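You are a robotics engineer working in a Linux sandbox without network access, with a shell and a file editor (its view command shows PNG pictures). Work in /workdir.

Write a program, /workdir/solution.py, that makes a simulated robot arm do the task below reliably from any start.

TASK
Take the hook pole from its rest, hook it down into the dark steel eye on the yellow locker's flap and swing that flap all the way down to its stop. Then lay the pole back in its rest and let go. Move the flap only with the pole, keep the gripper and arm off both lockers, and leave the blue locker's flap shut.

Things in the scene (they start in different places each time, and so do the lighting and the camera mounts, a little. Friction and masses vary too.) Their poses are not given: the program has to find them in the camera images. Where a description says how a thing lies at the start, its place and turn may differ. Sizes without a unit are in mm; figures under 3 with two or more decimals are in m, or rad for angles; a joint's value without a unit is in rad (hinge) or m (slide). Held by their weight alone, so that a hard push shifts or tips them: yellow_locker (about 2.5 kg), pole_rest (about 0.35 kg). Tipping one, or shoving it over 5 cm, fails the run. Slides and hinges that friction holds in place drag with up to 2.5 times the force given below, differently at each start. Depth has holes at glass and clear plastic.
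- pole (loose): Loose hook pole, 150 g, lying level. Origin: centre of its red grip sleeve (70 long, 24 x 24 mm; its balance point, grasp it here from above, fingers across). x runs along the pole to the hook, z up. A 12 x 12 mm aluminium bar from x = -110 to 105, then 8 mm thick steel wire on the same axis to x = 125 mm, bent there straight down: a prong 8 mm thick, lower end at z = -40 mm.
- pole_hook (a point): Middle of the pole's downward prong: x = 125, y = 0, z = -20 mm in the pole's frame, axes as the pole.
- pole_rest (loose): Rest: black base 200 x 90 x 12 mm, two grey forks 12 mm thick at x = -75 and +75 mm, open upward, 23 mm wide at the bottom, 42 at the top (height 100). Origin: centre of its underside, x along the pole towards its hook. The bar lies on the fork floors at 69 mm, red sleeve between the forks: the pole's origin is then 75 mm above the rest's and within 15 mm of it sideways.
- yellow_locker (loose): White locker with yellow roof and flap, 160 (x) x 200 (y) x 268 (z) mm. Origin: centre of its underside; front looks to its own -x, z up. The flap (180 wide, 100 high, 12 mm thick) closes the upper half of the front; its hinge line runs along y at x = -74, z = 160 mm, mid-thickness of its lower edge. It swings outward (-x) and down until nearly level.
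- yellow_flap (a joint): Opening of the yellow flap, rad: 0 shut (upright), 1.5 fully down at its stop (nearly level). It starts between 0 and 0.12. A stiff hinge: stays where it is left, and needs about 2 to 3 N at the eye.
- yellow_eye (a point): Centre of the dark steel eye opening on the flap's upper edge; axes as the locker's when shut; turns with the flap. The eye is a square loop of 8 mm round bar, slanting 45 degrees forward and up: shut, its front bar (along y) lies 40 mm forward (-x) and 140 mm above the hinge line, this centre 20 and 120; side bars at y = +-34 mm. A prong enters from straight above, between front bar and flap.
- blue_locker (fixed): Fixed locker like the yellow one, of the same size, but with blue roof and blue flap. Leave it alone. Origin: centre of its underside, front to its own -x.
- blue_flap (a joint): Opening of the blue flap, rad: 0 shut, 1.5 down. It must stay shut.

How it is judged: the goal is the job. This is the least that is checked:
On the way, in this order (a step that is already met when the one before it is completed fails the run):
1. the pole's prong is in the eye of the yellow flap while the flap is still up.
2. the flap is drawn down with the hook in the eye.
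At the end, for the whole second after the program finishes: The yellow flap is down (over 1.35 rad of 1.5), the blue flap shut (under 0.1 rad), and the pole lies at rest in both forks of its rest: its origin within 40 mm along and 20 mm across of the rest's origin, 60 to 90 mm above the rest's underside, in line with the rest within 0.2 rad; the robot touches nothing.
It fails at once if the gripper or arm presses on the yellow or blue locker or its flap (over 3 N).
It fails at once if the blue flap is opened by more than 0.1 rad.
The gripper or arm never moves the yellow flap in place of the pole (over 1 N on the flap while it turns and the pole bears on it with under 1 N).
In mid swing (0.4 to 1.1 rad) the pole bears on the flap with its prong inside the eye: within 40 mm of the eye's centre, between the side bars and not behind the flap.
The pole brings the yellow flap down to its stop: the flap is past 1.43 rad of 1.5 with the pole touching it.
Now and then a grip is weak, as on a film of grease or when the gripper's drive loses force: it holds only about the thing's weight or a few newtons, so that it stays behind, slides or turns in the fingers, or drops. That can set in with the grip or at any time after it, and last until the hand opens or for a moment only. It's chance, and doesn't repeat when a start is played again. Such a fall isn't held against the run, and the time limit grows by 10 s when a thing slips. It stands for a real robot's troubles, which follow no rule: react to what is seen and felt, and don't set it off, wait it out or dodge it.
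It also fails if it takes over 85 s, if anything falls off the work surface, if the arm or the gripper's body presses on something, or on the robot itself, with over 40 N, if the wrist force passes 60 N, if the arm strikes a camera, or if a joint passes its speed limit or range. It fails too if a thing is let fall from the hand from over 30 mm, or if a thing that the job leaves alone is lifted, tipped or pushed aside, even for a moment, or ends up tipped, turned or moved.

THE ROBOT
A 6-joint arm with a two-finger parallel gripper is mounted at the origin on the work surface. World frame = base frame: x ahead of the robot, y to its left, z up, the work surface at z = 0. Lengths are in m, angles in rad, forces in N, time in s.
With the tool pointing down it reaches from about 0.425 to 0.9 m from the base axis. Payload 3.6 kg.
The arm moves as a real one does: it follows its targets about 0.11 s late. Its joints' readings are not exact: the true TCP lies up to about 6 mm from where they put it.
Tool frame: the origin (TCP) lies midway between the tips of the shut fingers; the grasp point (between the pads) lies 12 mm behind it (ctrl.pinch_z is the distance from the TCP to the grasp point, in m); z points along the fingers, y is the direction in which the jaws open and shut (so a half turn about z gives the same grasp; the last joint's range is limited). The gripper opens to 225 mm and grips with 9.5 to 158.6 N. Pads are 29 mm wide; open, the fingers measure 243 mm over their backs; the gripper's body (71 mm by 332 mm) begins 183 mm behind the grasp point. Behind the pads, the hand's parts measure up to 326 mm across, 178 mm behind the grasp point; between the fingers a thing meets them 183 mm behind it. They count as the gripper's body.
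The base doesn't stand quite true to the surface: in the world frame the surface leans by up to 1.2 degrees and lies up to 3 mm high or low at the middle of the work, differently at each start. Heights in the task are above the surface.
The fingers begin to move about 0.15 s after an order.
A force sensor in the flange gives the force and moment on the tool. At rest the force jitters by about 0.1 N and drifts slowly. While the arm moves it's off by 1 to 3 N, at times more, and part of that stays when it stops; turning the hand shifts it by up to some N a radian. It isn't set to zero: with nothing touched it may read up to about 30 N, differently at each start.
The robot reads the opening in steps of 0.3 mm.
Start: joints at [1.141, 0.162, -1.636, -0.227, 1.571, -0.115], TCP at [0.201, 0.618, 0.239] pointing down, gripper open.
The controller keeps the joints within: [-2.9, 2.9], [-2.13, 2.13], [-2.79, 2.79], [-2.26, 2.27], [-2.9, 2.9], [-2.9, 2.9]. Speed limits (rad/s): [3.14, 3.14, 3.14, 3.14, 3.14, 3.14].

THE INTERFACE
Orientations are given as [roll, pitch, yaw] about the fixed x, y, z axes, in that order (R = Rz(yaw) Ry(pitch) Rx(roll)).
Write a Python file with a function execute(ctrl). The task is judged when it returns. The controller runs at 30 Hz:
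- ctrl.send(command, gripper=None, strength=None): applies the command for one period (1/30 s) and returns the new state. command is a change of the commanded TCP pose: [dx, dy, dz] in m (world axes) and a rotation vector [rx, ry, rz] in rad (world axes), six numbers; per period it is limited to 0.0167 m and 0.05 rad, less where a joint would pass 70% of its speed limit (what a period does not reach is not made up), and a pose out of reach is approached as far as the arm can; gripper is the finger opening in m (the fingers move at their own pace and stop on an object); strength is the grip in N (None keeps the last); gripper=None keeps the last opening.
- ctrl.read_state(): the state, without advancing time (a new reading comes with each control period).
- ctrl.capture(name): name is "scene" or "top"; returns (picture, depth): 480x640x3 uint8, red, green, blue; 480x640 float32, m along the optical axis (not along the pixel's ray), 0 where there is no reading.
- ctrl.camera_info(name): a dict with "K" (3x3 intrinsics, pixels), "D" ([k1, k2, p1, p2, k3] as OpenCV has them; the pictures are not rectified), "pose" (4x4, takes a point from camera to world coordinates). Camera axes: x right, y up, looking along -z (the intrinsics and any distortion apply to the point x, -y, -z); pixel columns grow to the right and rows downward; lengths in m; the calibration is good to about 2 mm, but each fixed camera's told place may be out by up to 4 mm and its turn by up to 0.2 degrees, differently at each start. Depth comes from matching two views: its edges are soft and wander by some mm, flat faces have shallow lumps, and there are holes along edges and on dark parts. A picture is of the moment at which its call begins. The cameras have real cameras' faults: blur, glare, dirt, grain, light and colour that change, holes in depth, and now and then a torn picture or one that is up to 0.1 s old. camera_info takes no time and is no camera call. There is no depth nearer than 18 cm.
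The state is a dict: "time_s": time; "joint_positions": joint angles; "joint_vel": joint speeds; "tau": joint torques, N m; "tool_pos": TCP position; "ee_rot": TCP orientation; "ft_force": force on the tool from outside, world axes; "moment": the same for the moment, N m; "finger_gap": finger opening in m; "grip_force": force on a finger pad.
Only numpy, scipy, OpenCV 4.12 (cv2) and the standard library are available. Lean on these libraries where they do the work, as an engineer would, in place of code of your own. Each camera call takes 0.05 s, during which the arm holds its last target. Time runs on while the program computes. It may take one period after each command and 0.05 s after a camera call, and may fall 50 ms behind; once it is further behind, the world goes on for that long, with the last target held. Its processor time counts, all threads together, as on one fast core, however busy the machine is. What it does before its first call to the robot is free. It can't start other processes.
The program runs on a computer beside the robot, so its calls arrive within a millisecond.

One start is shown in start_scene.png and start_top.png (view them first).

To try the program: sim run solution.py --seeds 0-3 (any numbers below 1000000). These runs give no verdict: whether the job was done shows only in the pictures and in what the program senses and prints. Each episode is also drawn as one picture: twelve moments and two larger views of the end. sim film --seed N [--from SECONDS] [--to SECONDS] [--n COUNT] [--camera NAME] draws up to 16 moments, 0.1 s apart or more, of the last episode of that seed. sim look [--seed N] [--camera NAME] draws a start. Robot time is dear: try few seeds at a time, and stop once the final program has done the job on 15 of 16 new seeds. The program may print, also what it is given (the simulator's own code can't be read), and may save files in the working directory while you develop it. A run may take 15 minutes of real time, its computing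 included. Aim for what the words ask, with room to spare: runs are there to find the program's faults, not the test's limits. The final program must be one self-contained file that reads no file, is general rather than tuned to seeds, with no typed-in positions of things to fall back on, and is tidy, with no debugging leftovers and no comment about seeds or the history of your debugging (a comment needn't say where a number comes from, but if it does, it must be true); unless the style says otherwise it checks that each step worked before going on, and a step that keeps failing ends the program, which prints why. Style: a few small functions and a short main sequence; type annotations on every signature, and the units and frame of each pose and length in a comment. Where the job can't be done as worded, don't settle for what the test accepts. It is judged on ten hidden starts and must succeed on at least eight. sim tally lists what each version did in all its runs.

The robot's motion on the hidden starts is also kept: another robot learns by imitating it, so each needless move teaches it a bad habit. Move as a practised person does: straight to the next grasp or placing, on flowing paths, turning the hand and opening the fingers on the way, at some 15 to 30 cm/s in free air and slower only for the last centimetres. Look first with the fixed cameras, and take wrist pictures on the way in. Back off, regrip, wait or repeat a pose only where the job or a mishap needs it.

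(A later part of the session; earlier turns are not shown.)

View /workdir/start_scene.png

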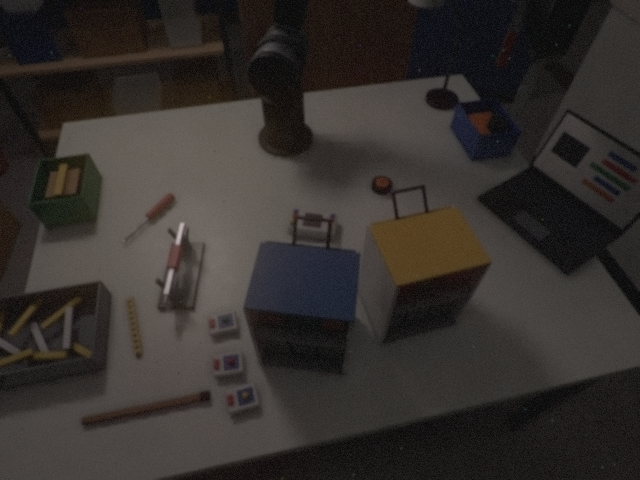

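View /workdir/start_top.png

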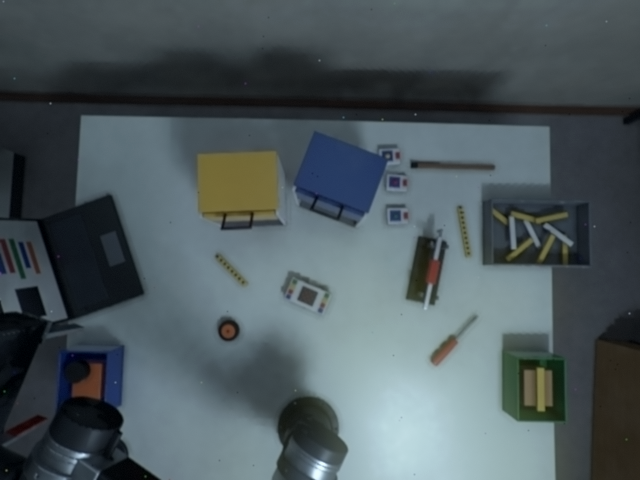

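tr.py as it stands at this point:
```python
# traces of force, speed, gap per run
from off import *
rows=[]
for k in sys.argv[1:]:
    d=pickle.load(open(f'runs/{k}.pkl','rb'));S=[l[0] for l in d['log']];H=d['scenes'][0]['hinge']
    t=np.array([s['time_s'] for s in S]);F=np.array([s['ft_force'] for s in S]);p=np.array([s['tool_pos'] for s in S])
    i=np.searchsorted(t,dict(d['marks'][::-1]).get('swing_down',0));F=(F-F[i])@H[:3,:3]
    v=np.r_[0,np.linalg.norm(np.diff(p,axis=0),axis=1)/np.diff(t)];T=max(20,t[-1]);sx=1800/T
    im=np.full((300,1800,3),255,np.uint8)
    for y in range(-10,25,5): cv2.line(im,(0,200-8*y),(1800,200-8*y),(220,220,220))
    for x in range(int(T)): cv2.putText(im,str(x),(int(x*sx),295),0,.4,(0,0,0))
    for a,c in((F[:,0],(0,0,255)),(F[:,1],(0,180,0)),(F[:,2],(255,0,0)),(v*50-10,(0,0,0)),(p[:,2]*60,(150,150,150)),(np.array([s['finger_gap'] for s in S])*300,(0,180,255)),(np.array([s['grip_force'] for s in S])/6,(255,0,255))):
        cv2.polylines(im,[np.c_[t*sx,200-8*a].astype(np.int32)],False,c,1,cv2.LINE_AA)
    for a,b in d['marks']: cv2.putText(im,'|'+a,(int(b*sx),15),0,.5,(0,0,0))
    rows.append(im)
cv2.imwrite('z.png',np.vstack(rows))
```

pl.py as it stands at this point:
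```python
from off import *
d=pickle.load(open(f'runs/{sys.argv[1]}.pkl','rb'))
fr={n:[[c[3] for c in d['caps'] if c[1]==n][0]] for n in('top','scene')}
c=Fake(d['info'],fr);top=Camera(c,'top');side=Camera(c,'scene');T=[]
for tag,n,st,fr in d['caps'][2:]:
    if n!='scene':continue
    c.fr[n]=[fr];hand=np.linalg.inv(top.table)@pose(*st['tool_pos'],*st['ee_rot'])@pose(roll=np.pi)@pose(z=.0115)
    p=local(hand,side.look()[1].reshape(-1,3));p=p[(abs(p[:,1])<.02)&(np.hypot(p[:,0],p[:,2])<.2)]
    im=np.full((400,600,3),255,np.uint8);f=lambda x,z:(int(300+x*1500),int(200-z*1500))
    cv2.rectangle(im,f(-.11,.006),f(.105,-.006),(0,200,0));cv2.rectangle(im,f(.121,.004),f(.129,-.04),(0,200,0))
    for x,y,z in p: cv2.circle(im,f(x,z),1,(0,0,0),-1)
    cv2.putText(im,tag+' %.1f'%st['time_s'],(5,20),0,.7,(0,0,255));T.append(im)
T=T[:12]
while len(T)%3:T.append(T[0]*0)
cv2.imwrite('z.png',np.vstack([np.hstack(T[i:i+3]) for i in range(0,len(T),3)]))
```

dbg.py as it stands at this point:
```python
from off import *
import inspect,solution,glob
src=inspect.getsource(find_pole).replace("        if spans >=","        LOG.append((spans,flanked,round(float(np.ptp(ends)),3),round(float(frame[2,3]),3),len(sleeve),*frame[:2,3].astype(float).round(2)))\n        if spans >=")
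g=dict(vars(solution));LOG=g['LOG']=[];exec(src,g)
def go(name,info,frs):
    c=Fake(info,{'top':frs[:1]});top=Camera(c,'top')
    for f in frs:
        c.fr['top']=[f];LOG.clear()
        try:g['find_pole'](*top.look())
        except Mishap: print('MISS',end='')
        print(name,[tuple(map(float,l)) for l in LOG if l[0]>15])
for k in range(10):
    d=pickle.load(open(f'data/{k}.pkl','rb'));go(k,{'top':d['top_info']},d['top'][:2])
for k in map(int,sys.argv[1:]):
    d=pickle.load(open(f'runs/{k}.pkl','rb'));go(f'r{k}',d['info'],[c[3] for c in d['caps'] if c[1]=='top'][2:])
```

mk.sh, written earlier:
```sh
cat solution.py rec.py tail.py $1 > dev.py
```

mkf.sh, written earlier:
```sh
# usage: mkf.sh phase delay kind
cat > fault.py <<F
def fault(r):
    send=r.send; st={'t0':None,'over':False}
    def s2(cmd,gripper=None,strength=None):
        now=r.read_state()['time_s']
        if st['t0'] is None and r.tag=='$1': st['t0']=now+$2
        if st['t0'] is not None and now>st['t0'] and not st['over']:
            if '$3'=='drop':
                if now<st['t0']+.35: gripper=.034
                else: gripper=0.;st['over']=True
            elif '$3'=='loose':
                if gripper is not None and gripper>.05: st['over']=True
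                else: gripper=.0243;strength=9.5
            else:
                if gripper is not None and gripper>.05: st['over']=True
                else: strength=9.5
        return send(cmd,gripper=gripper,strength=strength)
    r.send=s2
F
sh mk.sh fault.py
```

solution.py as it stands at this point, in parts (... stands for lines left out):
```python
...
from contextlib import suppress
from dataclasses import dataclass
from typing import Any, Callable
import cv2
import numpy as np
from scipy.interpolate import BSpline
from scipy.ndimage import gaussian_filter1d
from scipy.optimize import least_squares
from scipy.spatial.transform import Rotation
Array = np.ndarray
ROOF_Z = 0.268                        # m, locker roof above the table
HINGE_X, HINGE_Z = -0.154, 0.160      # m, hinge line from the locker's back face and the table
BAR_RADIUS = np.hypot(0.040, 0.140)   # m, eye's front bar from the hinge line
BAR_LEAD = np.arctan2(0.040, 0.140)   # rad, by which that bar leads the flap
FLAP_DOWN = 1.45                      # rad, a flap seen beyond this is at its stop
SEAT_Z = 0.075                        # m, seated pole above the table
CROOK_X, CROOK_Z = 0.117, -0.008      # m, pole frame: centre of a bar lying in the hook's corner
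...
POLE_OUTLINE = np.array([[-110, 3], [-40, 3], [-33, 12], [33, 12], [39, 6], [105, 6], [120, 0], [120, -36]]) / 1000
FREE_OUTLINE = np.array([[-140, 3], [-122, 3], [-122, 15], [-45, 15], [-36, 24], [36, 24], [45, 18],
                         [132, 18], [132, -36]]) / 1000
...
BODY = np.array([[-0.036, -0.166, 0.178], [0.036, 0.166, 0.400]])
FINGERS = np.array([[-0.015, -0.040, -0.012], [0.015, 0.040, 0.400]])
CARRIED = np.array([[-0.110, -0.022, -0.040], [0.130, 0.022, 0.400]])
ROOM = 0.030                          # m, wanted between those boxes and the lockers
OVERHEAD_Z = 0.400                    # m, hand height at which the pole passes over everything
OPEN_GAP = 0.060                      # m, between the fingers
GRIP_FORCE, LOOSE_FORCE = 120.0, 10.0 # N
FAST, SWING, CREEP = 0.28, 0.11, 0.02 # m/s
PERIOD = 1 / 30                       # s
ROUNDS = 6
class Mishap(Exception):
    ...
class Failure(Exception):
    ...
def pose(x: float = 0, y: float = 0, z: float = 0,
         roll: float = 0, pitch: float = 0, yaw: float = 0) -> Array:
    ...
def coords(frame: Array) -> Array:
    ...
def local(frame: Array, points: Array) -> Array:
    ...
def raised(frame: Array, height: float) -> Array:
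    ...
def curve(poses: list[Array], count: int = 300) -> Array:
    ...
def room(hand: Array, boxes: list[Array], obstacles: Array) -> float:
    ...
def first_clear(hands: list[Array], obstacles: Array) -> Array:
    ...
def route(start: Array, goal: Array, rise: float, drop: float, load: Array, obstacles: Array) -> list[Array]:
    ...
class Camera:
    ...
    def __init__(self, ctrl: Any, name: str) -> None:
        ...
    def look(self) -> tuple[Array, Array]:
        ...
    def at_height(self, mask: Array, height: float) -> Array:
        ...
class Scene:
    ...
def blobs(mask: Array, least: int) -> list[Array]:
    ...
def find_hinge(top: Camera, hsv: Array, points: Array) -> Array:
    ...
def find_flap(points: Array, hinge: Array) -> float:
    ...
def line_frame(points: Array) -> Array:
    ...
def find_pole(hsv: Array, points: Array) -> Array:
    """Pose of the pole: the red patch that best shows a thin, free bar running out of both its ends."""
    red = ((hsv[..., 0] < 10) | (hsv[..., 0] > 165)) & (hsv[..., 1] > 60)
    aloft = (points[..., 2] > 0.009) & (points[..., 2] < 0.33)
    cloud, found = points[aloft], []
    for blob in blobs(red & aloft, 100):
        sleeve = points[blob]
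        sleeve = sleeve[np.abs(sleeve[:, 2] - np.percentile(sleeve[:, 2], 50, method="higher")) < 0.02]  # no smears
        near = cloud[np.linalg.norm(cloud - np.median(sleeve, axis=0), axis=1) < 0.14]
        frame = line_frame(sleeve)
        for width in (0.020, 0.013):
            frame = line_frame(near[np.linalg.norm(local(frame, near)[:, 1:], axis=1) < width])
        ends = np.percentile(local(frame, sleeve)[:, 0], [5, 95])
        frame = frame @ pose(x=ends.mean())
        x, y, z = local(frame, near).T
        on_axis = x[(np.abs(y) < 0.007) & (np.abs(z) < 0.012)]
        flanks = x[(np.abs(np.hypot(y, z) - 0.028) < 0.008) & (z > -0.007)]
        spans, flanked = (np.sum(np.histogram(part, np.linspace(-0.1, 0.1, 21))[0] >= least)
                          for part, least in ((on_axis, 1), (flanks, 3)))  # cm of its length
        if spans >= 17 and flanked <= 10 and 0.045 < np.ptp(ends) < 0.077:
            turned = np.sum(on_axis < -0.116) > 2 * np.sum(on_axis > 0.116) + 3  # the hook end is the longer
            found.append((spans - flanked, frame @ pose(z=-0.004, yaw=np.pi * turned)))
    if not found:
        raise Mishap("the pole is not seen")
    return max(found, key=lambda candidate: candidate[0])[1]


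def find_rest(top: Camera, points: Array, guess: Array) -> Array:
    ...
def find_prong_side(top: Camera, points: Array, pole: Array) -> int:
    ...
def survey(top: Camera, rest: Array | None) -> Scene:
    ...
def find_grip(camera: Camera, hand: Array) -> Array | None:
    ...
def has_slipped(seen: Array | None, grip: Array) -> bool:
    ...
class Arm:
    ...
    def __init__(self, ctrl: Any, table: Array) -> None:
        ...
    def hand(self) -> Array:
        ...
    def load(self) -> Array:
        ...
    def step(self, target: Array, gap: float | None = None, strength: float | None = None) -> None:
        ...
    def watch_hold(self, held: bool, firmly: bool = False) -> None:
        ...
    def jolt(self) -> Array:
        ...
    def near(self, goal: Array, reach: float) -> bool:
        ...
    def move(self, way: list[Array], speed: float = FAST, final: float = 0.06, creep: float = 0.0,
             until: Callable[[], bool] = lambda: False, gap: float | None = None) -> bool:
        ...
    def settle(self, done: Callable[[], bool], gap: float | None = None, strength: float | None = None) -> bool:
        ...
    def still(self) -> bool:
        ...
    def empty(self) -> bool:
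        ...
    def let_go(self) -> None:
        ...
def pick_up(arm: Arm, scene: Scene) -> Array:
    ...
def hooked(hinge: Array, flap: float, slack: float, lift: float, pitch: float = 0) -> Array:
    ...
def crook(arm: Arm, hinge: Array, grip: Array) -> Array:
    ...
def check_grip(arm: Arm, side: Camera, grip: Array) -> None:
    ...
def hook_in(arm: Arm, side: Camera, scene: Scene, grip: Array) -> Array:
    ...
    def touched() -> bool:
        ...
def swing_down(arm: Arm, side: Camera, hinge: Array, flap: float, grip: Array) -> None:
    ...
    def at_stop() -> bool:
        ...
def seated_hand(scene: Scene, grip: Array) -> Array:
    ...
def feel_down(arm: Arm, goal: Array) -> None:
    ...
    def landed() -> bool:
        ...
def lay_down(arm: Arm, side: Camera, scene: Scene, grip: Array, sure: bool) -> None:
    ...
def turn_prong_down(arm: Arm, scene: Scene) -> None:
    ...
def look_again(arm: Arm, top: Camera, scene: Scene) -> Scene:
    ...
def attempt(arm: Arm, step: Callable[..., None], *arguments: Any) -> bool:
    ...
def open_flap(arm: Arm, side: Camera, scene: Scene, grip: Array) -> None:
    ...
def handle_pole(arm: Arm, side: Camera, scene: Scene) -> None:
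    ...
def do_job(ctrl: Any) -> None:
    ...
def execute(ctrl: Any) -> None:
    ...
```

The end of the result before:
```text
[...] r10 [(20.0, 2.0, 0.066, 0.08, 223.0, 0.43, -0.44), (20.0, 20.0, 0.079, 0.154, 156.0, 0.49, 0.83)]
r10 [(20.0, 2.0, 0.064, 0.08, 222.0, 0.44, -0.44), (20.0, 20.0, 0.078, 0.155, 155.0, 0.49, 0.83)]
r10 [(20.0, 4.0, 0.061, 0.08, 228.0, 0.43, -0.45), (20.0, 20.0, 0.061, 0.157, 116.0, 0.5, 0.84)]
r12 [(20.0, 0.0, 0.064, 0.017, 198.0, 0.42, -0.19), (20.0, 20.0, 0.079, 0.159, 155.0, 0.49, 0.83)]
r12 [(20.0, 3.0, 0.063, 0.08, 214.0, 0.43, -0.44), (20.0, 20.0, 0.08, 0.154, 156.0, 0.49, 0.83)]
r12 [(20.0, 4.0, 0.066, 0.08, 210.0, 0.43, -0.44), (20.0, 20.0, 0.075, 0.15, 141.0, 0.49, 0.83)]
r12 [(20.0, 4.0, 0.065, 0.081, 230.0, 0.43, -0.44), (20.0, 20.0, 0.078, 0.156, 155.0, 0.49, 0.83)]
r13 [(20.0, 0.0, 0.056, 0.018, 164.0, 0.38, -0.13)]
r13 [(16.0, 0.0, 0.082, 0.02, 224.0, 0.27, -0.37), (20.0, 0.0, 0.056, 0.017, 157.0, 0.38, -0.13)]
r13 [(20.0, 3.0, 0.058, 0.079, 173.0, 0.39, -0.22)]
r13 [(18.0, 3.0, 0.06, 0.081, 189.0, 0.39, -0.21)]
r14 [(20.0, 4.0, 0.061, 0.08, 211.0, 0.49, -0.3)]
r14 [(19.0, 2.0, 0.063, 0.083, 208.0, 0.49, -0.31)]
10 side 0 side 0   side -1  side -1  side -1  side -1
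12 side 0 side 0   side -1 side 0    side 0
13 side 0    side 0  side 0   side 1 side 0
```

```bash
cd /workdir; sed -i 's/flanked <= 10/flanked <= 8/' solution.py; sh mkf.sh swing_down 0.9 drop; sim run dev.py --seeds 10-10; sh mkf.sh hook_in 0.1 lowforce; sim run dev.py --seeds 11-11; sh mkf.sh swing_down 0.1 loose; sed -i 's/        return o$/        return dict(o,grip_force=120.) if strength==9.5 else o/' fault.py; sh mk.sh fault.py; sim run dev.py --seeds 12-12; sed -n 195,520p solution.py
```

```text
seed 10: ran (15.39 s, 0.24 s of it while the program computed)
  peaks (forces smoothed over 0.04 s; joint_speed as a share of its limit): {'wrist_N': 6.62, 'joint_speed': 0.3}
  printed:
      0.3 survey hinge [ 0.638 -0.037 -0.161] flap 0.118 pole [ 0.408 -0.36   0.075  0.     0.     0.147] in rest [0.006 0.005 0.   ] True 0
      9.3 find_grip [-0.006 -0.003  0.   ]
      9.3 hook_in -4.7
      10.1 find_grip [-0.009 -0.003  0.   ]
    Mishap: the hold on the pole gave way.
    Stopped: the pole is not seen.
    [('pick_up', 0.3), ('hook_in', 5.5), ('swing_down', 9.3), ('look_again', 11.0)]
    saved run 15
seed 10 drawn, picture: /workdir/pics/film_27_10.png
1 run
seed 11: ran (29.05 s)
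  peaks (forces smoothed over 0.04 s; joint_speed as a share of its limit): {'wrist_N': 13.57, 'joint_speed': 0.31}
  printed:
      0.1 survey hinge [ 0.606  0.14  -0.214] flap 0.073 pole [ 0.433 -0.37   0.075  0.     0.    -0.149] in rest [-0.009  0.005 -0.004] True 0
    Mishap: the hold on the pole gave way.
      5.8 find_grip [-0.006  0.     0.   ]
      9.7 survey hinge [ 0.606  0.141 -0.218] flap 0.063 pole [ 0.43  -0.37   0.075  0.     0.    -0.149] in rest [-0.01   0.003 -0.034] True 0
      17.2 find_grip [-0.006 -0.003  0.   ]
      17.2 hook_in -8.5
      18.9 find_grip [-0.006 -0.003  0.   ]
      20.5 find_grip [-0.009 -0.003  0.   ]
      27.8 survey hinge [ 0.606  0.141 -0.224] flap 1.494 pole [ 0.432 -0.374  0.075  0.     0.    -0.164] in rest [-0.01   0.    -0.014] True 0
    Done: the flap is seen at 1.49 rad and the pole in its rest.
    [('pick_up', 0.1), ('hook_in', 5.5), ('lay_down', 5.7), ('look_again', 6.2), ('pick_up', 9.7), ('hook_in', 12.8), ('swing_down', 17.2), ('lay_down', 20.5), ('look_again', 24.4)]
    saved run 16
seed 11 drawn, picture: /workdir/pics/film_28_11.png
1 run
seed 12: ran (38.92 s, 0.05 s of it while the program computed)
  peaks (forces smoothed over 0.04 s; joint_speed as a share of its limit): {'wrist_N': 15.37, 'joint_speed': 0.61}
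  printed:
      0.1 survey hinge [0.588 0.209 0.033] flap 0.115 pole [ 0.352 -0.259  0.075  0.     0.    -0.134] in rest [-0.003  0.     0.026] True 0
    Mishap: the hold on the pole gave way.
      6.6 find_grip [ 0.     0.    -0.099]
      8.3 find_grip [ 0.003  0.    -0.099]
      12.4 survey hinge [0.587 0.208 0.042] flap 0.099 pole [ 0.355 -0.259  0.075  0.     0.    -0.136] in rest [0.    0.003 0.032] True 0
      18.7 find_grip [-0.003 -0.003  0.   ]
      18.7 hook_in -6.9
      19.4 find_grip None
      19.9 find_grip None
      20.8 find_grip None
    Mishap: the flap's stop was not felt.
      22.7 find_grip None
      25.2 find_grip [-0.066 -0.003 -1.108]
      31.0 survey hinge [0.59  0.208 0.047] flap 0.507 pole [ 0.456  0.204  0.015  0.     0.03  -2.792] in rest [ 0.028  0.476 -2.635] False 0
      32.9 survey hinge [0.589 0.208 0.049] flap 0.504 pole [ 0.455  0.205  0.014  0.     0.033 -2.802] in rest [ 0.026  0.475 -2.645] False 0
    Stopped: the pole lies out of the arm's reach.
    [('pick_up', 0.1), ('hook_in', 5.2), ('lay_down', 6.5), ('look_again', 11.0), ('pick_up', 12.4), ('hook_in', 14.6), ('swing_down', 18.7), ('lay_down', 22.6), ('look_again', 29.4), ('pick_up', 32.9)]
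    saved run 17
seed 12 drawn, picture: /workdir/pics/film_29_12.png
1 run


def line_frame(points: Array) -> Array:
    """Pose on a line fitted to the points (m), its x along the line and away from the robot."""
    if len(points) < 2:
        return pose()
    fit = cv2.fitLine(points.astype(np.float32), cv2.DIST_WELSCH, 0.008, 0.001, 0.001).ravel()
    along = fit[:3] * np.sign(fit[0])
    return pose(*fit[3:], pitch=-np.arcsin(along[2]), yaw=np.arctan2(along[1], along[0]))


def find_pole(hsv: Array, points: Array) -> Array:
    """Pose of the pole: the red patch that best shows a thin, free bar running out of both its ends."""
    red = ((hsv[..., 0] < 10) | (hsv[..., 0] > 165)) & (hsv[..., 1] > 60)
    aloft = (points[..., 2] > 0.009) & (points[..., 2] < 0.33)
    cloud, found = points[aloft], []
    for blob in blobs(red & aloft, 100):
        sleeve = points[blob]
        sleeve = sleeve[np.abs(sleeve[:, 2] - np.percentile(sleeve[:, 2], 50, method="higher")) < 0.02]  # no smears
        near = cloud[np.linalg.norm(cloud - np.median(sleeve, axis=0), axis=1) < 0.14]
        frame = line_frame(sleeve)
        for width in (0.020, 0.013):
            frame = line_frame(near[np.linalg.norm(local(frame, near)[:, 1:], axis=1) < width])
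        ends = np.percentile(local(frame, sleeve)[:, 0], [5, 95])
        frame = frame @ pose(x=ends.mean())
        x, y, z = local(frame, near).T
        on_axis = x[(np.abs(y) < 0.007) & (np.abs(z) < 0.012)]
        flanks = x[(np.abs(np.hypot(y, z) - 0.028) < 0.008) & (z > -0.007)]
        spans, flanked = (np.sum(np.histogram(part, np.linspace(-0.1, 0.1, 21))[0] >= least)
                          for part, least in ((on_axis, 1), (flanks, 3)))  # cm of its length
        if spans >= 17 and flanked <= 8 and 0.045 < np.ptp(ends) < 0.077:
            turned = np.sum(on_axis < -0.116) > 2 * np.sum(on_axis > 0.116) + 3  # the hook end is the longer
            found.append((spans - flanked, frame @ pose(z=-0.004, yaw=np.pi * turned)))
    if not found:
        raise Mishap("the pole is not seen")
    return max(found, key=lambda candidate: candidate[0])[1]


def find_rest(top: Camera, points: Array, guess: Array) -> Array:
    """Pose of the rest, from the horns of its forks close to a guessed pose."""
    x, y, _ = local(guess, top.at_height((points[..., 2] > 0.06) & (points[..., 2] < 0.11), 0.09)).T
    forks = []
    for end in (-0.075, 0.075):
        horns = (np.abs(x - end) < 0.035) & (np.abs(y) > 0.012) & (np.abs(y) < 0.05)
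        if horns.sum() < 8:
            return guess
        forks.append([np.median(x[horns]), np.percentile(y[horns], [3, 97]).mean()])
    along = np.subtract(forks[1], forks[0])
    return guess @ pose(*np.mean(forks, 0), yaw=np.arctan2(along[1], along[0]))


def find_prong_side(top: Camera, points: Array, pole: Array) -> int:
    """+1 or -1 if a seated pole's prong sticks out along its +y or -y, else 0."""
    x, y, _ = local(pole, top.at_height(~(points[..., 2] < 0.04), SEAT_Z)).T  # thin wire reads low, or not at all
    for side in (1, -1):
        beside = x[np.abs(side * y - 0.029) < 0.011]
        if np.sum(np.abs(beside - 0.125) < 0.011) - np.sum(np.abs(np.abs(beside - 0.125) - 0.022) < 0.011) > 8:
            return side
    return 0


def survey(top: Camera, rest: Array | None) -> Scene:
    """Find everything from above; rest is the rest's last known pose."""
    for pictures_left in (3, 2, 1, 0):
        hsv, points = top.look()
        try:
            hinge, pole = find_hinge(top, hsv, points), find_pole(hsv, points)
            flap = find_flap(points, hinge)
            break
        except Mishap:
            if not pictures_left:
                raise
    x, y, _, _, _, yaw = coords(pole)
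    rest = find_rest(top, points, pose(x, y, yaw=yaw) if rest is None else rest)
    offset = coords(np.linalg.inv(raised(rest, SEAT_Z)) @ pole)
    seated = bool(np.all(np.abs(offset) < [0.033, 0.015, 0.010, np.inf, 0.08, 0.12]))
    if seated:
        pole = pose(x, y, SEAT_Z, yaw=yaw)
    arm = cv2.dilate((points[..., 2] > 0.33).astype(np.uint8), np.ones((11, 11))) > 0
    tall = points[(points[..., 2] > 0.12) & ~arm][::4]
    return Scene(hinge, flap, pole, rest, seated, find_prong_side(top, points, pole) if seated else 0, tall)


def find_grip(camera: Camera, hand: Array) -> Array | None:
    """Pose of the hand in the frame of the pole it holds, by matching the pole's outline in side view."""
    cell, half = 0.003, 70  # m per pixel, and pixels from the grasp point to the edge of the side view
    x, y, z = local(hand, camera.look()[1].reshape(-1, 3)).T
    beside_fingers = (np.abs(y) < 0.02) & ((np.abs(x) > 0.022) | (z < 0.018))
    edges = (np.arange(-half, half + 2) - 0.5) * cell
    filled = np.histogram2d(z[beside_fingers], x[beside_fingers], [edges, edges])[0] > 0
    view = cv2.GaussianBlur(filled.astype(np.float32), (0, 0), 1)
    template = np.zeros((25, 97), np.float32)  # the pole's origin is at row 15, column 48
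    for weight, line in ((-0.5, FREE_OUTLINE), (1.0, POLE_OUTLINE)):
        cv2.polylines(template, [np.round(line / cell + [48, 15]).astype(np.int32)], False, weight)
    fits = []
    for turn in 0.33 * np.sinh(np.linspace(-2, 2, 55)):  # rad, in steps that are finest near level
        level = cv2.warpAffine(view, cv2.getRotationMatrix2D((half, half), np.degrees(turn), 1), view.shape)
        _, score, _, (column, row) = cv2.minMaxLoc(cv2.matchTemplate(level[half - 25:half + 18], template, cv2.TM_CCORR))
        fits.append((score, (half - 48 - column) * cell, (10 - row) * cell, turn))
    score, slide, height, turn = max(fits)
    return pose(x=slide, z=height, pitch=turn) if score > 14 else None


def has_slipped(seen: Array | None, grip: Array) -> bool:
    """Whether the hand's pose on the pole (pole frame) is seen to differ from what it was."""
    return seen is not None and bool(np.any(np.abs(coords(seen) - coords(grip))[[0, 2, 4]] > [0.026, 0.02, 0.1]))


# ---------------------------------------------------------------- moving

class Arm:
    """Moves the hand frame in the table frame, and watches the wrist force and the grip."""

    def __init__(self, ctrl: Any, table: Array) -> None:
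        self.ctrl, self.table = ctrl, table             # table in the world frame
        self.tool = pose(z=-ctrl.pinch_z, roll=np.pi)   # TCP in the hand frame
        self.state = ctrl.read_state()
        self.target = self.hand()
        self.loads = [self.load()] * 15                 # one per period
        self.least_gap = self.least_grip = -np.inf      # m and N, below which the hold on the pole is lost

    def hand(self) -> Array:
        """The hand's measured pose."""
        tcp = pose(*self.state["tool_pos"], *self.state["ee_rot"])  # world frame
        return np.linalg.inv(self.table) @ tcp @ np.linalg.inv(self.tool)

    def load(self) -> Array:
        """Force (N) and moment (N m) at the wrist, world axes, with the sensor's unknown offset."""
        return np.r_[self.state["ft_force"], self.state["moment"]]

    def step(self, target: Array, gap: float | None = None, strength: float | None = None) -> None:
        """Command a hand pose for one period, with a finger gap (m) and a grip (N) if given."""
        old, new = self.table @ self.target @ self.tool, self.table @ target @ self.tool
        turn = Rotation.from_matrix(new[:3, :3] @ old[:3, :3].T).as_rotvec()
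        self.state = self.ctrl.send(np.r_[new[:3, 3] - old[:3, 3], turn], gripper=gap, strength=strength)
        self.target = target
        self.loads.append(self.load())
        if self.state["finger_gap"] < self.least_gap or self.state["grip_force"] < self.least_grip:
            self.watch_hold(False)
            raise Mishap("the hold on the pole gave way")

    def watch_hold(self, held: bool, firmly: bool = False) -> None:
        """From now on, make it a mishap if the fingers close further (held) or lose their force (firmly)."""
        self.least_gap = self.state["finger_gap"] - 0.005 if held else -np.inf
        self.least_grip = 0.25 * GRIP_FORCE if firmly else -np.inf

    def jolt(self) -> Array:
        """Change of the load over the last third of a second."""
        return self.load() - np.median(self.loads[-15:-5], axis=0)

    def near(self, goal: Array, reach: float) -> bool:
        """Whether the hand's target is within reach (m) of a pose."""
        return bool(np.linalg.norm(self.target[:3, 3] - goal[:3, 3]) < reach)

    def move(self, way: list[Array], speed: float = FAST, final: float = 0.06, creep: float = 0.0,
             until: Callable[[], bool] = lambda: False, gap: float | None = None) -> bool:
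        """Follow a curve by the poses at speed (m/s), slowing to final (m/s) for the last creep (m).

        Returns whether until() cut the move short.
        """
        path, start_load = curve([self.target] + way), self.load()
        lengths = np.linalg.norm(np.diff(path, axis=0) * [1, 1, 1, 0.25, 0.25, 0.25], axis=1)
        left = np.cumsum(lengths[::-1])[::-1]
        times = np.r_[0, np.cumsum(lengths / np.clip(final + 4 * (left - creep), final, speed))]
        ticks = np.arange(-5 * PERIOD, times[-1] + 6 * PERIOD, PERIOD)
        steps = np.column_stack([np.interp(ticks, times, column) for column in path.T])
        for row in gaussian_filter1d(steps, 2.5, axis=0, mode="nearest", radius=5):
            self.step(pose(*row), gap)
            if until():
                self.step(self.hand())
                return True
            if np.linalg.norm((self.load() - start_load)[:3]) > 22:
                self.step(self.hand())
                raise Mishap("the hand or the pole ran into something")
        return False

    def settle(self, done: Callable[[], bool], gap: float | None = None, strength: float | None = None) -> bool:
        """Hold still until done(), for a second at most; returns whether it came true."""
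        for _ in range(30):
            self.step(self.target, gap, strength)
            if done():
                return True
        return False

    def still(self) -> bool:
        return bool(np.abs(self.state["joint_vel"]).max() < 0.02)

    def empty(self) -> bool:
        return bool(self.state["finger_gap"] < 0.008)

    def let_go(self) -> None:
        self.watch_hold(False)
        if not self.settle(lambda: self.state["finger_gap"] > 0.036, OPEN_GAP):
            raise Failure("the fingers don't open")


# ---------------------------------------------------------------- the steps of the job

def pick_up(arm: Arm, scene: Scene) -> Array:
    """Grasp the sleeve, leaning back if a locker is close; returns the hand's pose in the pole frame."""
    depth = min(0.005, scene.pole[2, 3] - 0.019)  # m, grasp point below the pole's axis
    hand = first_clear([scene.pole @ pose(z=-depth, pitch=lean) for lean in (0, -0.1, -0.2, -0.3, -0.4, 0.3)],
                       scene.obstacles)
    arm.move(route(arm.target, hand, 0, 0.16, FINGERS, scene.obstacles), gap=OPEN_GAP)
    if np.abs(np.linalg.inv(hand) @ arm.hand() - np.eye(4)).max() > 0.05:
        raise Failure("the pole lies out of the arm's reach")
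    for _ in range(2):
        firm = arm.settle(lambda: arm.state["grip_force"] > 0.8 * GRIP_FORCE, 0.0, GRIP_FORCE)
        if firm and abs(arm.state["finger_gap"] - 0.024) < 0.004:
            arm.watch_hold(True, firmly=True)
            return np.linalg.inv(scene.pole) @ hand
        arm.let_go()
    raise Mishap("the fingers didn't close firmly on the sleeve")


def hooked(hinge: Array, flap: float, slack: float, lift: float, pitch: float = 0) -> Array:
    """Pose of the pole with its crook slack (m) behind and lift (m) above the eye's bar at a flap angle."""
    bar = BAR_RADIUS * np.array([-np.sin(flap + BAR_LEAD), 0, np.cos(flap + BAR_LEAD)])  # m, hinge frame
    return hinge @ pose(*bar, pitch=pitch) @ pose(x=slack - CROOK_X, z=lift - CROOK_Z)


def crook(arm: Arm, hinge: Array, grip: Array) -> Array:
    """Where the crook of the held pole is (m, hinge frame)."""
    return local(hinge, (arm.hand() @ np.linalg.inv(grip) @ pose(CROOK_X, 0, CROOK_Z))[:3, 3])


def check_grip(arm: Arm, side: Camera, grip: Array) -> None:
    """Look at the pole in the hand; it takes two pictures to believe that it has slipped."""
    if all(has_slipped(find_grip(side, arm.hand()), grip) for _ in range(2)):
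        raise Mishap("the pole has shifted in the fingers")


def hook_in(arm: Arm, side: Camera, scene: Scene, grip: Array) -> Array:
    """Lower the prong into the eye and draw it back to the bar; returns the hinge pose corrected by that touch."""
    inside, beyond = (hooked(scene.hinge, scene.flap, slack, 0.010) @ grip for slack in (0.013, -0.020))

    def touched() -> bool:
        if arm.near(inside, 0.04) and arm.jolt()[2] > 7:
            raise Mishap("the hook came down on something instead of into the eye")
        pull = -arm.jolt()[3:] @ scene.hinge[:3, 1]  # N m; the moment shows it more clearly than the force
        return arm.near(beyond, 0.032) and pull > 0.5

    way = route(arm.target, inside, 0.1, 0.1, CARRIED, scene.obstacles)
    if not arm.move(way + [inside, beyond], FAST, 0.04, 0.034, touched):
        raise Mishap("the prong didn't meet the eye's bar")
    error = crook(arm, scene.hinge, grip)[0] + BAR_RADIUS * np.sin(scene.flap + BAR_LEAD)  # m
    check_grip(arm, side, grip)
    return scene.hinge @ pose(x=error + 0.001)


def swing_down(arm: Arm, side: Camera, hinge: Array, flap: float, grip: Array) -> None:
    """Draw the eye along its arc from a flap angle (rad) to the stop: the prong pulls, then the shaft presses."""
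    unloaded = np.median(arm.loads[-12:-3], axis=0)
    glance_time, glance_angle = arm.state["time_s"] + 0.5, flap + BAR_LEAD + 0.9  # s and rad

    def at_stop() -> bool:
        nonlocal glance_time, glance_angle
        x, _, z = crook(arm, hinge, grip)
        angle = np.arctan2(-x, z)
        drag = (np.mean(arm.loads[-4:], axis=0) - unloaded)[:3] @ hinge[:3, :3] @ [np.cos(angle), 0, np.sin(angle)]
        if angle > glance_angle or (drag < 1.2 and arm.state["time_s"] > glance_time):  # midway, or if no drag
            check_grip(arm, side, grip)
            glance_time, glance_angle = arm.state["time_s"] + 0.3, max(glance_angle, angle + 0.6)
        return angle - BAR_LEAD > 1.41 and (arm.jolt()[2] > 3 or drag > 11)

    lean = coords(grip)[4]  # rad; undone on the way, since the swing ends close to the robot's base
    way = [hooked(hinge, angle, np.interp(angle, [0.8, 1.2], [0, 0.005]), np.interp(angle, [0.5, 1.0], [0.010, 0]),
                  -lean * np.clip(angle - flap, 0, 1)) @ grip
           for angle in np.linspace(min(flap + 0.04, 1.45), 1.62, 30)]
    if not arm.move(way, SWING, CREEP, 0.026, at_stop):
        raise Mishap("the flap's stop was not felt")


def seated_hand(scene: Scene, grip: Array) -> Array:
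    """Hand pose that puts the pole in its rest, as nearly as the forks and the lockers allow."""
    seat = scene.pole if scene.seated else raised(scene.rest, SEAT_Z)
    x, _, z, _, pitch, _ = coords(grip)
    x, pitch = np.clip(x, -0.04, 0.04), np.clip(pitch, -0.5, 0.5)
    return first_clear([seat @ pose(x, 0, z, pitch=pitch - lean) for lean in np.arange(0, 0.9, 0.1)], scene.obstacles)


def feel_down(arm: Arm, goal: Array) -> None:
    """Lower the pole to a hand pose known only roughly, until the forks bear it."""
    def landed() -> bool:
        return arm.jolt()[2] > 6

    above, floor = raised(goal, np.clip(arm.target[2, 3] - goal[2, 3], 0, 0.1)), raised(goal, -0.012)
    if arm.move([above, floor], 0.08, CREEP, 0.02, landed) and not arm.near(goal, 0.015):
        arm.step(arm.target, strength=LOOSE_FORCE)  # one end is down: let the pole pivot level
        arm.move([floor], 2 * CREEP, CREEP, 0.015, landed)


def lay_down(arm: Arm, side: Camera, scene: Scene, grip: Array, sure: bool) -> None:
    """Lift the pole clear, carry it to the rest and let go there; sure says that no mishap came before."""
    arm.watch_hold(True)
    seen = find_grip(side, arm.hand()) if scene.seated else None
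    if has_slipped(seen, grip):
        grip, sure = seen, False
    goal = seated_hand(scene, grip)
    way = route(arm.target, goal, 0.1, 0.14, CARRIED, scene.obstacles)
    way[0] = way[0] @ pose(x=0.006)  # eases the prong off the eye's bar
    if sure:
        arm.move(way, FAST, CREEP, 0.003, lambda: arm.near(goal, 0.03) and arm.jolt()[2] > 6)
    else:
        if not (scene.seated and arm.near(raised(goal, 0.06), 0.07)):  # unless it has barely left the forks
            arm.move(way[:-3] + [raised(goal, 0.13)], final=FAST)
            arm.settle(arm.still)
            seen = find_grip(side, arm.hand())
        feel_down(arm, goal if seen is None else seated_hand(scene, seen))
    arm.let_go()


def turn_prong_down(arm: Arm, scene: Scene) -> None:
    """Roll a pole that lies on its side in the rest by pressing its prong down with the shut fingers."""
    hand = first_clear([scene.pole @ pose(0.125, scene.prong_side * reach, -0.022, pitch=lean, yaw=yaw)
                        for reach, lean, yaw in ((0.027, 0, 0), (0.032, 0, np.pi / 2), (0.027, -0.4, 0))],
                       scene.obstacles)
    arm.move(route(arm.target, hand, 0, 0.18, FINGERS, scene.obstacles), final=0.04, creep=0.04, gap=0.0)
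    arm.move([pose(*scene.pole[:3, 1] * scene.prong_side * 0.015) @ hand])


def look_again(arm: Arm, top: Camera, scene: Scene) -> Scene:
    """Draw the open hand back from the rest and survey; if that shows no seated pole, clear the whole view."""
    if arm.near(raised(scene.rest, SEAT_Z), 0.2):
        back = scene.rest @ pose(x=-0.14, z=0.2)
        arm.move([raised(arm.target, 0.2 - arm.target[2, 3]), back], final=FAST, gap=OPEN_GAP)
```

View /workdir/pics/film_27_10.png

View /workdir/pics/film_29_12.png

```bash
cd /workdir; python3 tr.py 15 16 17; cp z.png z3.png; python3 pl.py 17; python3 dbg.py 15 17 | grep r1
```

View /workdir/z3.png

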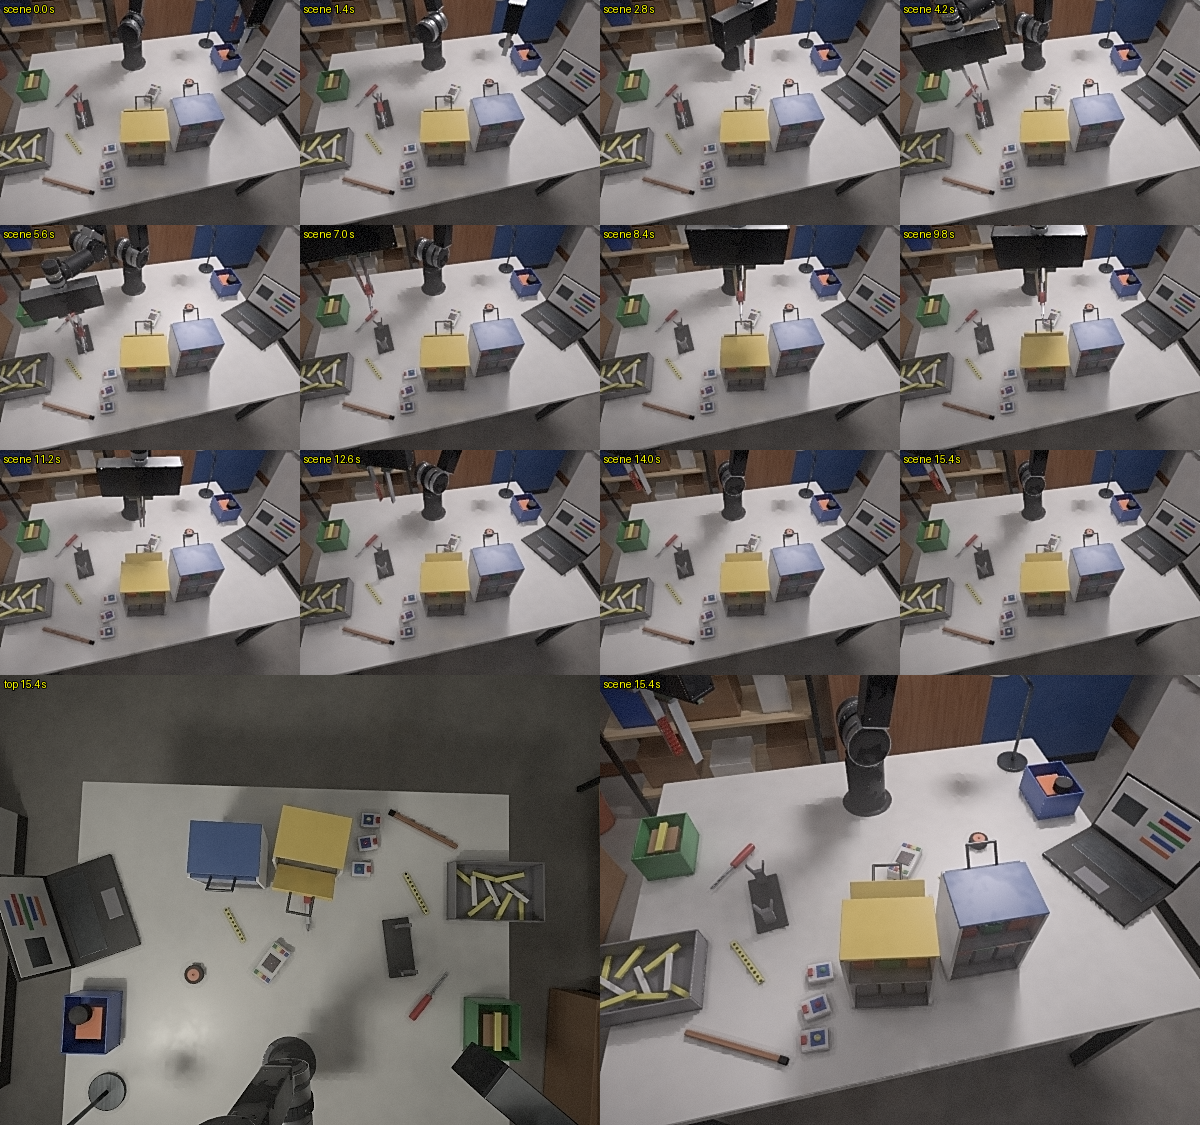

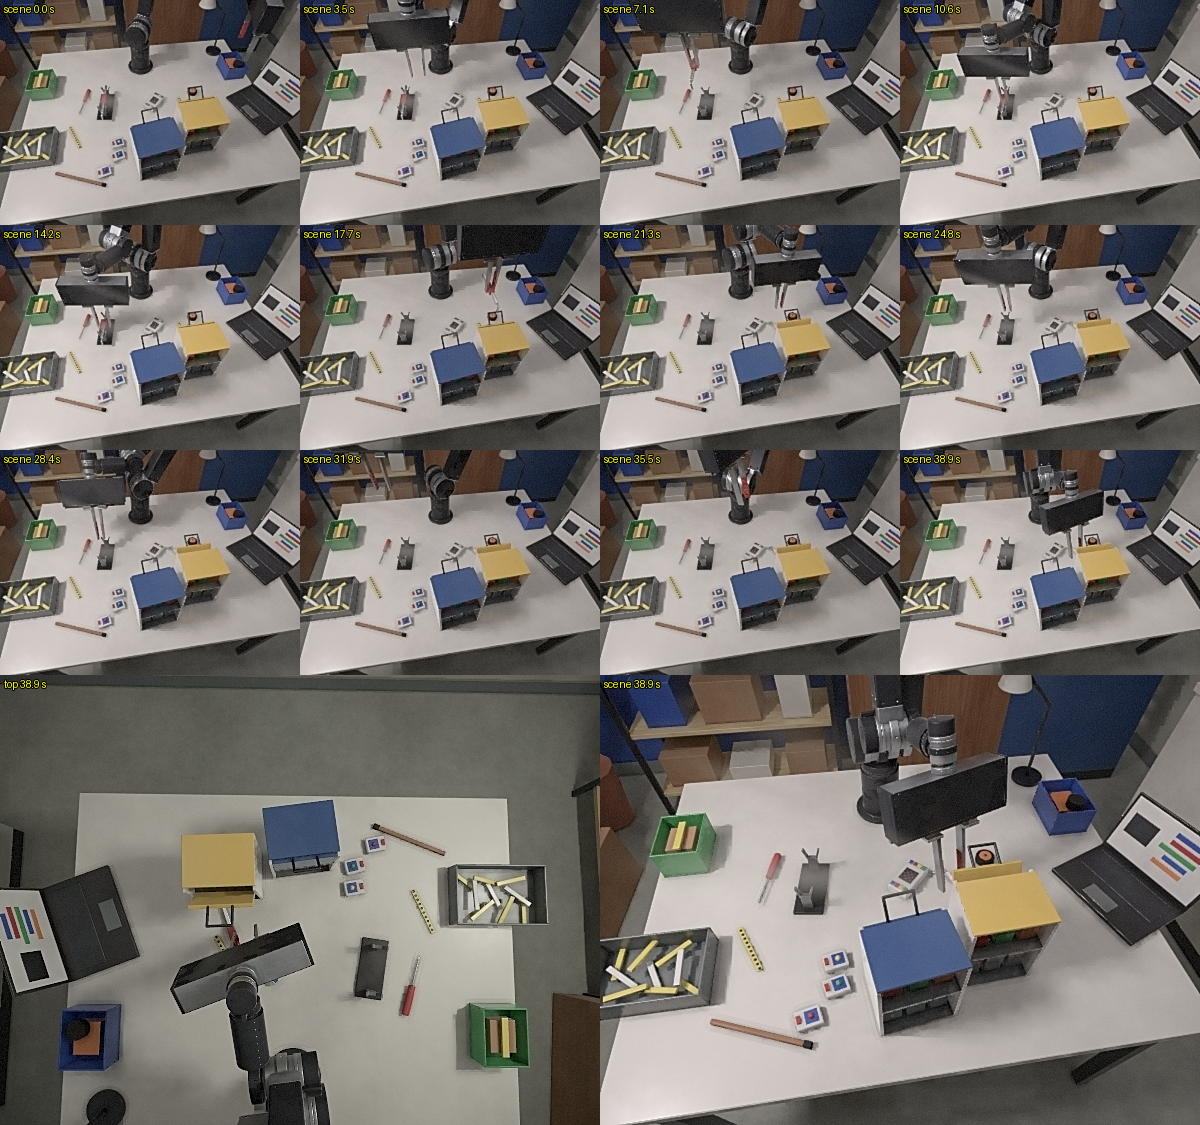

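```text
MISSr15 [(17.0, 18.0, 0.095, 0.074, 772.0, 0.14, 0.63), (16.0, 0.0, 0.085, 0.021, 250.0, 0.21, -0.43), (20.0, 17.0, 0.08, 0.154, 159.0, 0.5, 0.83), (20.0, 20.0, 0.063, 0.078, 105.0, 0.48, 0.81)]
MISSr15 [(20.0, 18.0, 0.083, 0.155, 157.0, 0.5, 0.83), (20.0, 20.0, 0.079, 0.079, 130.0, 0.49, 0.81)]
MISSr15 [(18.0, 19.0, 0.092, 0.074, 755.0, 0.14, 0.63), (20.0, 19.0, 0.082, 0.152, 162.0, 0.5, 0.83), (20.0, 20.0, 0.077, 0.08, 128.0, 0.49, 0.81)]
MISSr15 [(18.0, 19.0, 0.094, 0.074, 749.0, 0.14, 0.63), (20.0, 17.0, 0.08, 0.157, 161.0, 0.5, 0.83), (20.0, 19.0, 0.08, 0.081, 131.0, 0.49, 0.81)]
r17 [(20.0, 4.0, 0.063, 0.079, 205.0, 0.35, -0.26), (17.0, 0.0, 0.086, 0.019, 258.0, 0.25, -0.38), (16.0, 18.0, 0.072, 0.073, 167.0, 0.16, 0.61), (20.0, 14.0, 0.083, 0.152, 182.0, 0.5, 0.84)]
r17 [(20.0, 16.0, 0.082, 0.15, 176.0, 0.5, 0.83), (18.0, 2.0, 0.058, 0.019, 170.0, 0.46, 0.2), (20.0, 20.0, 0.084, 0.08, 133.0, 0.49, 0.81)]
r17 [(16.0, 0.0, 0.087, 0.019, 238.0, 0.25, -0.38), (20.0, 15.0, 0.082, 0.148, 180.0, 0.5, 0.84), (19.0, 2.0, 0.057, 0.018, 167.0, 0.46, 0.2), (20.0, 20.0, 0.083, 0.08, 131.0, 0.49, 0.82)]
```

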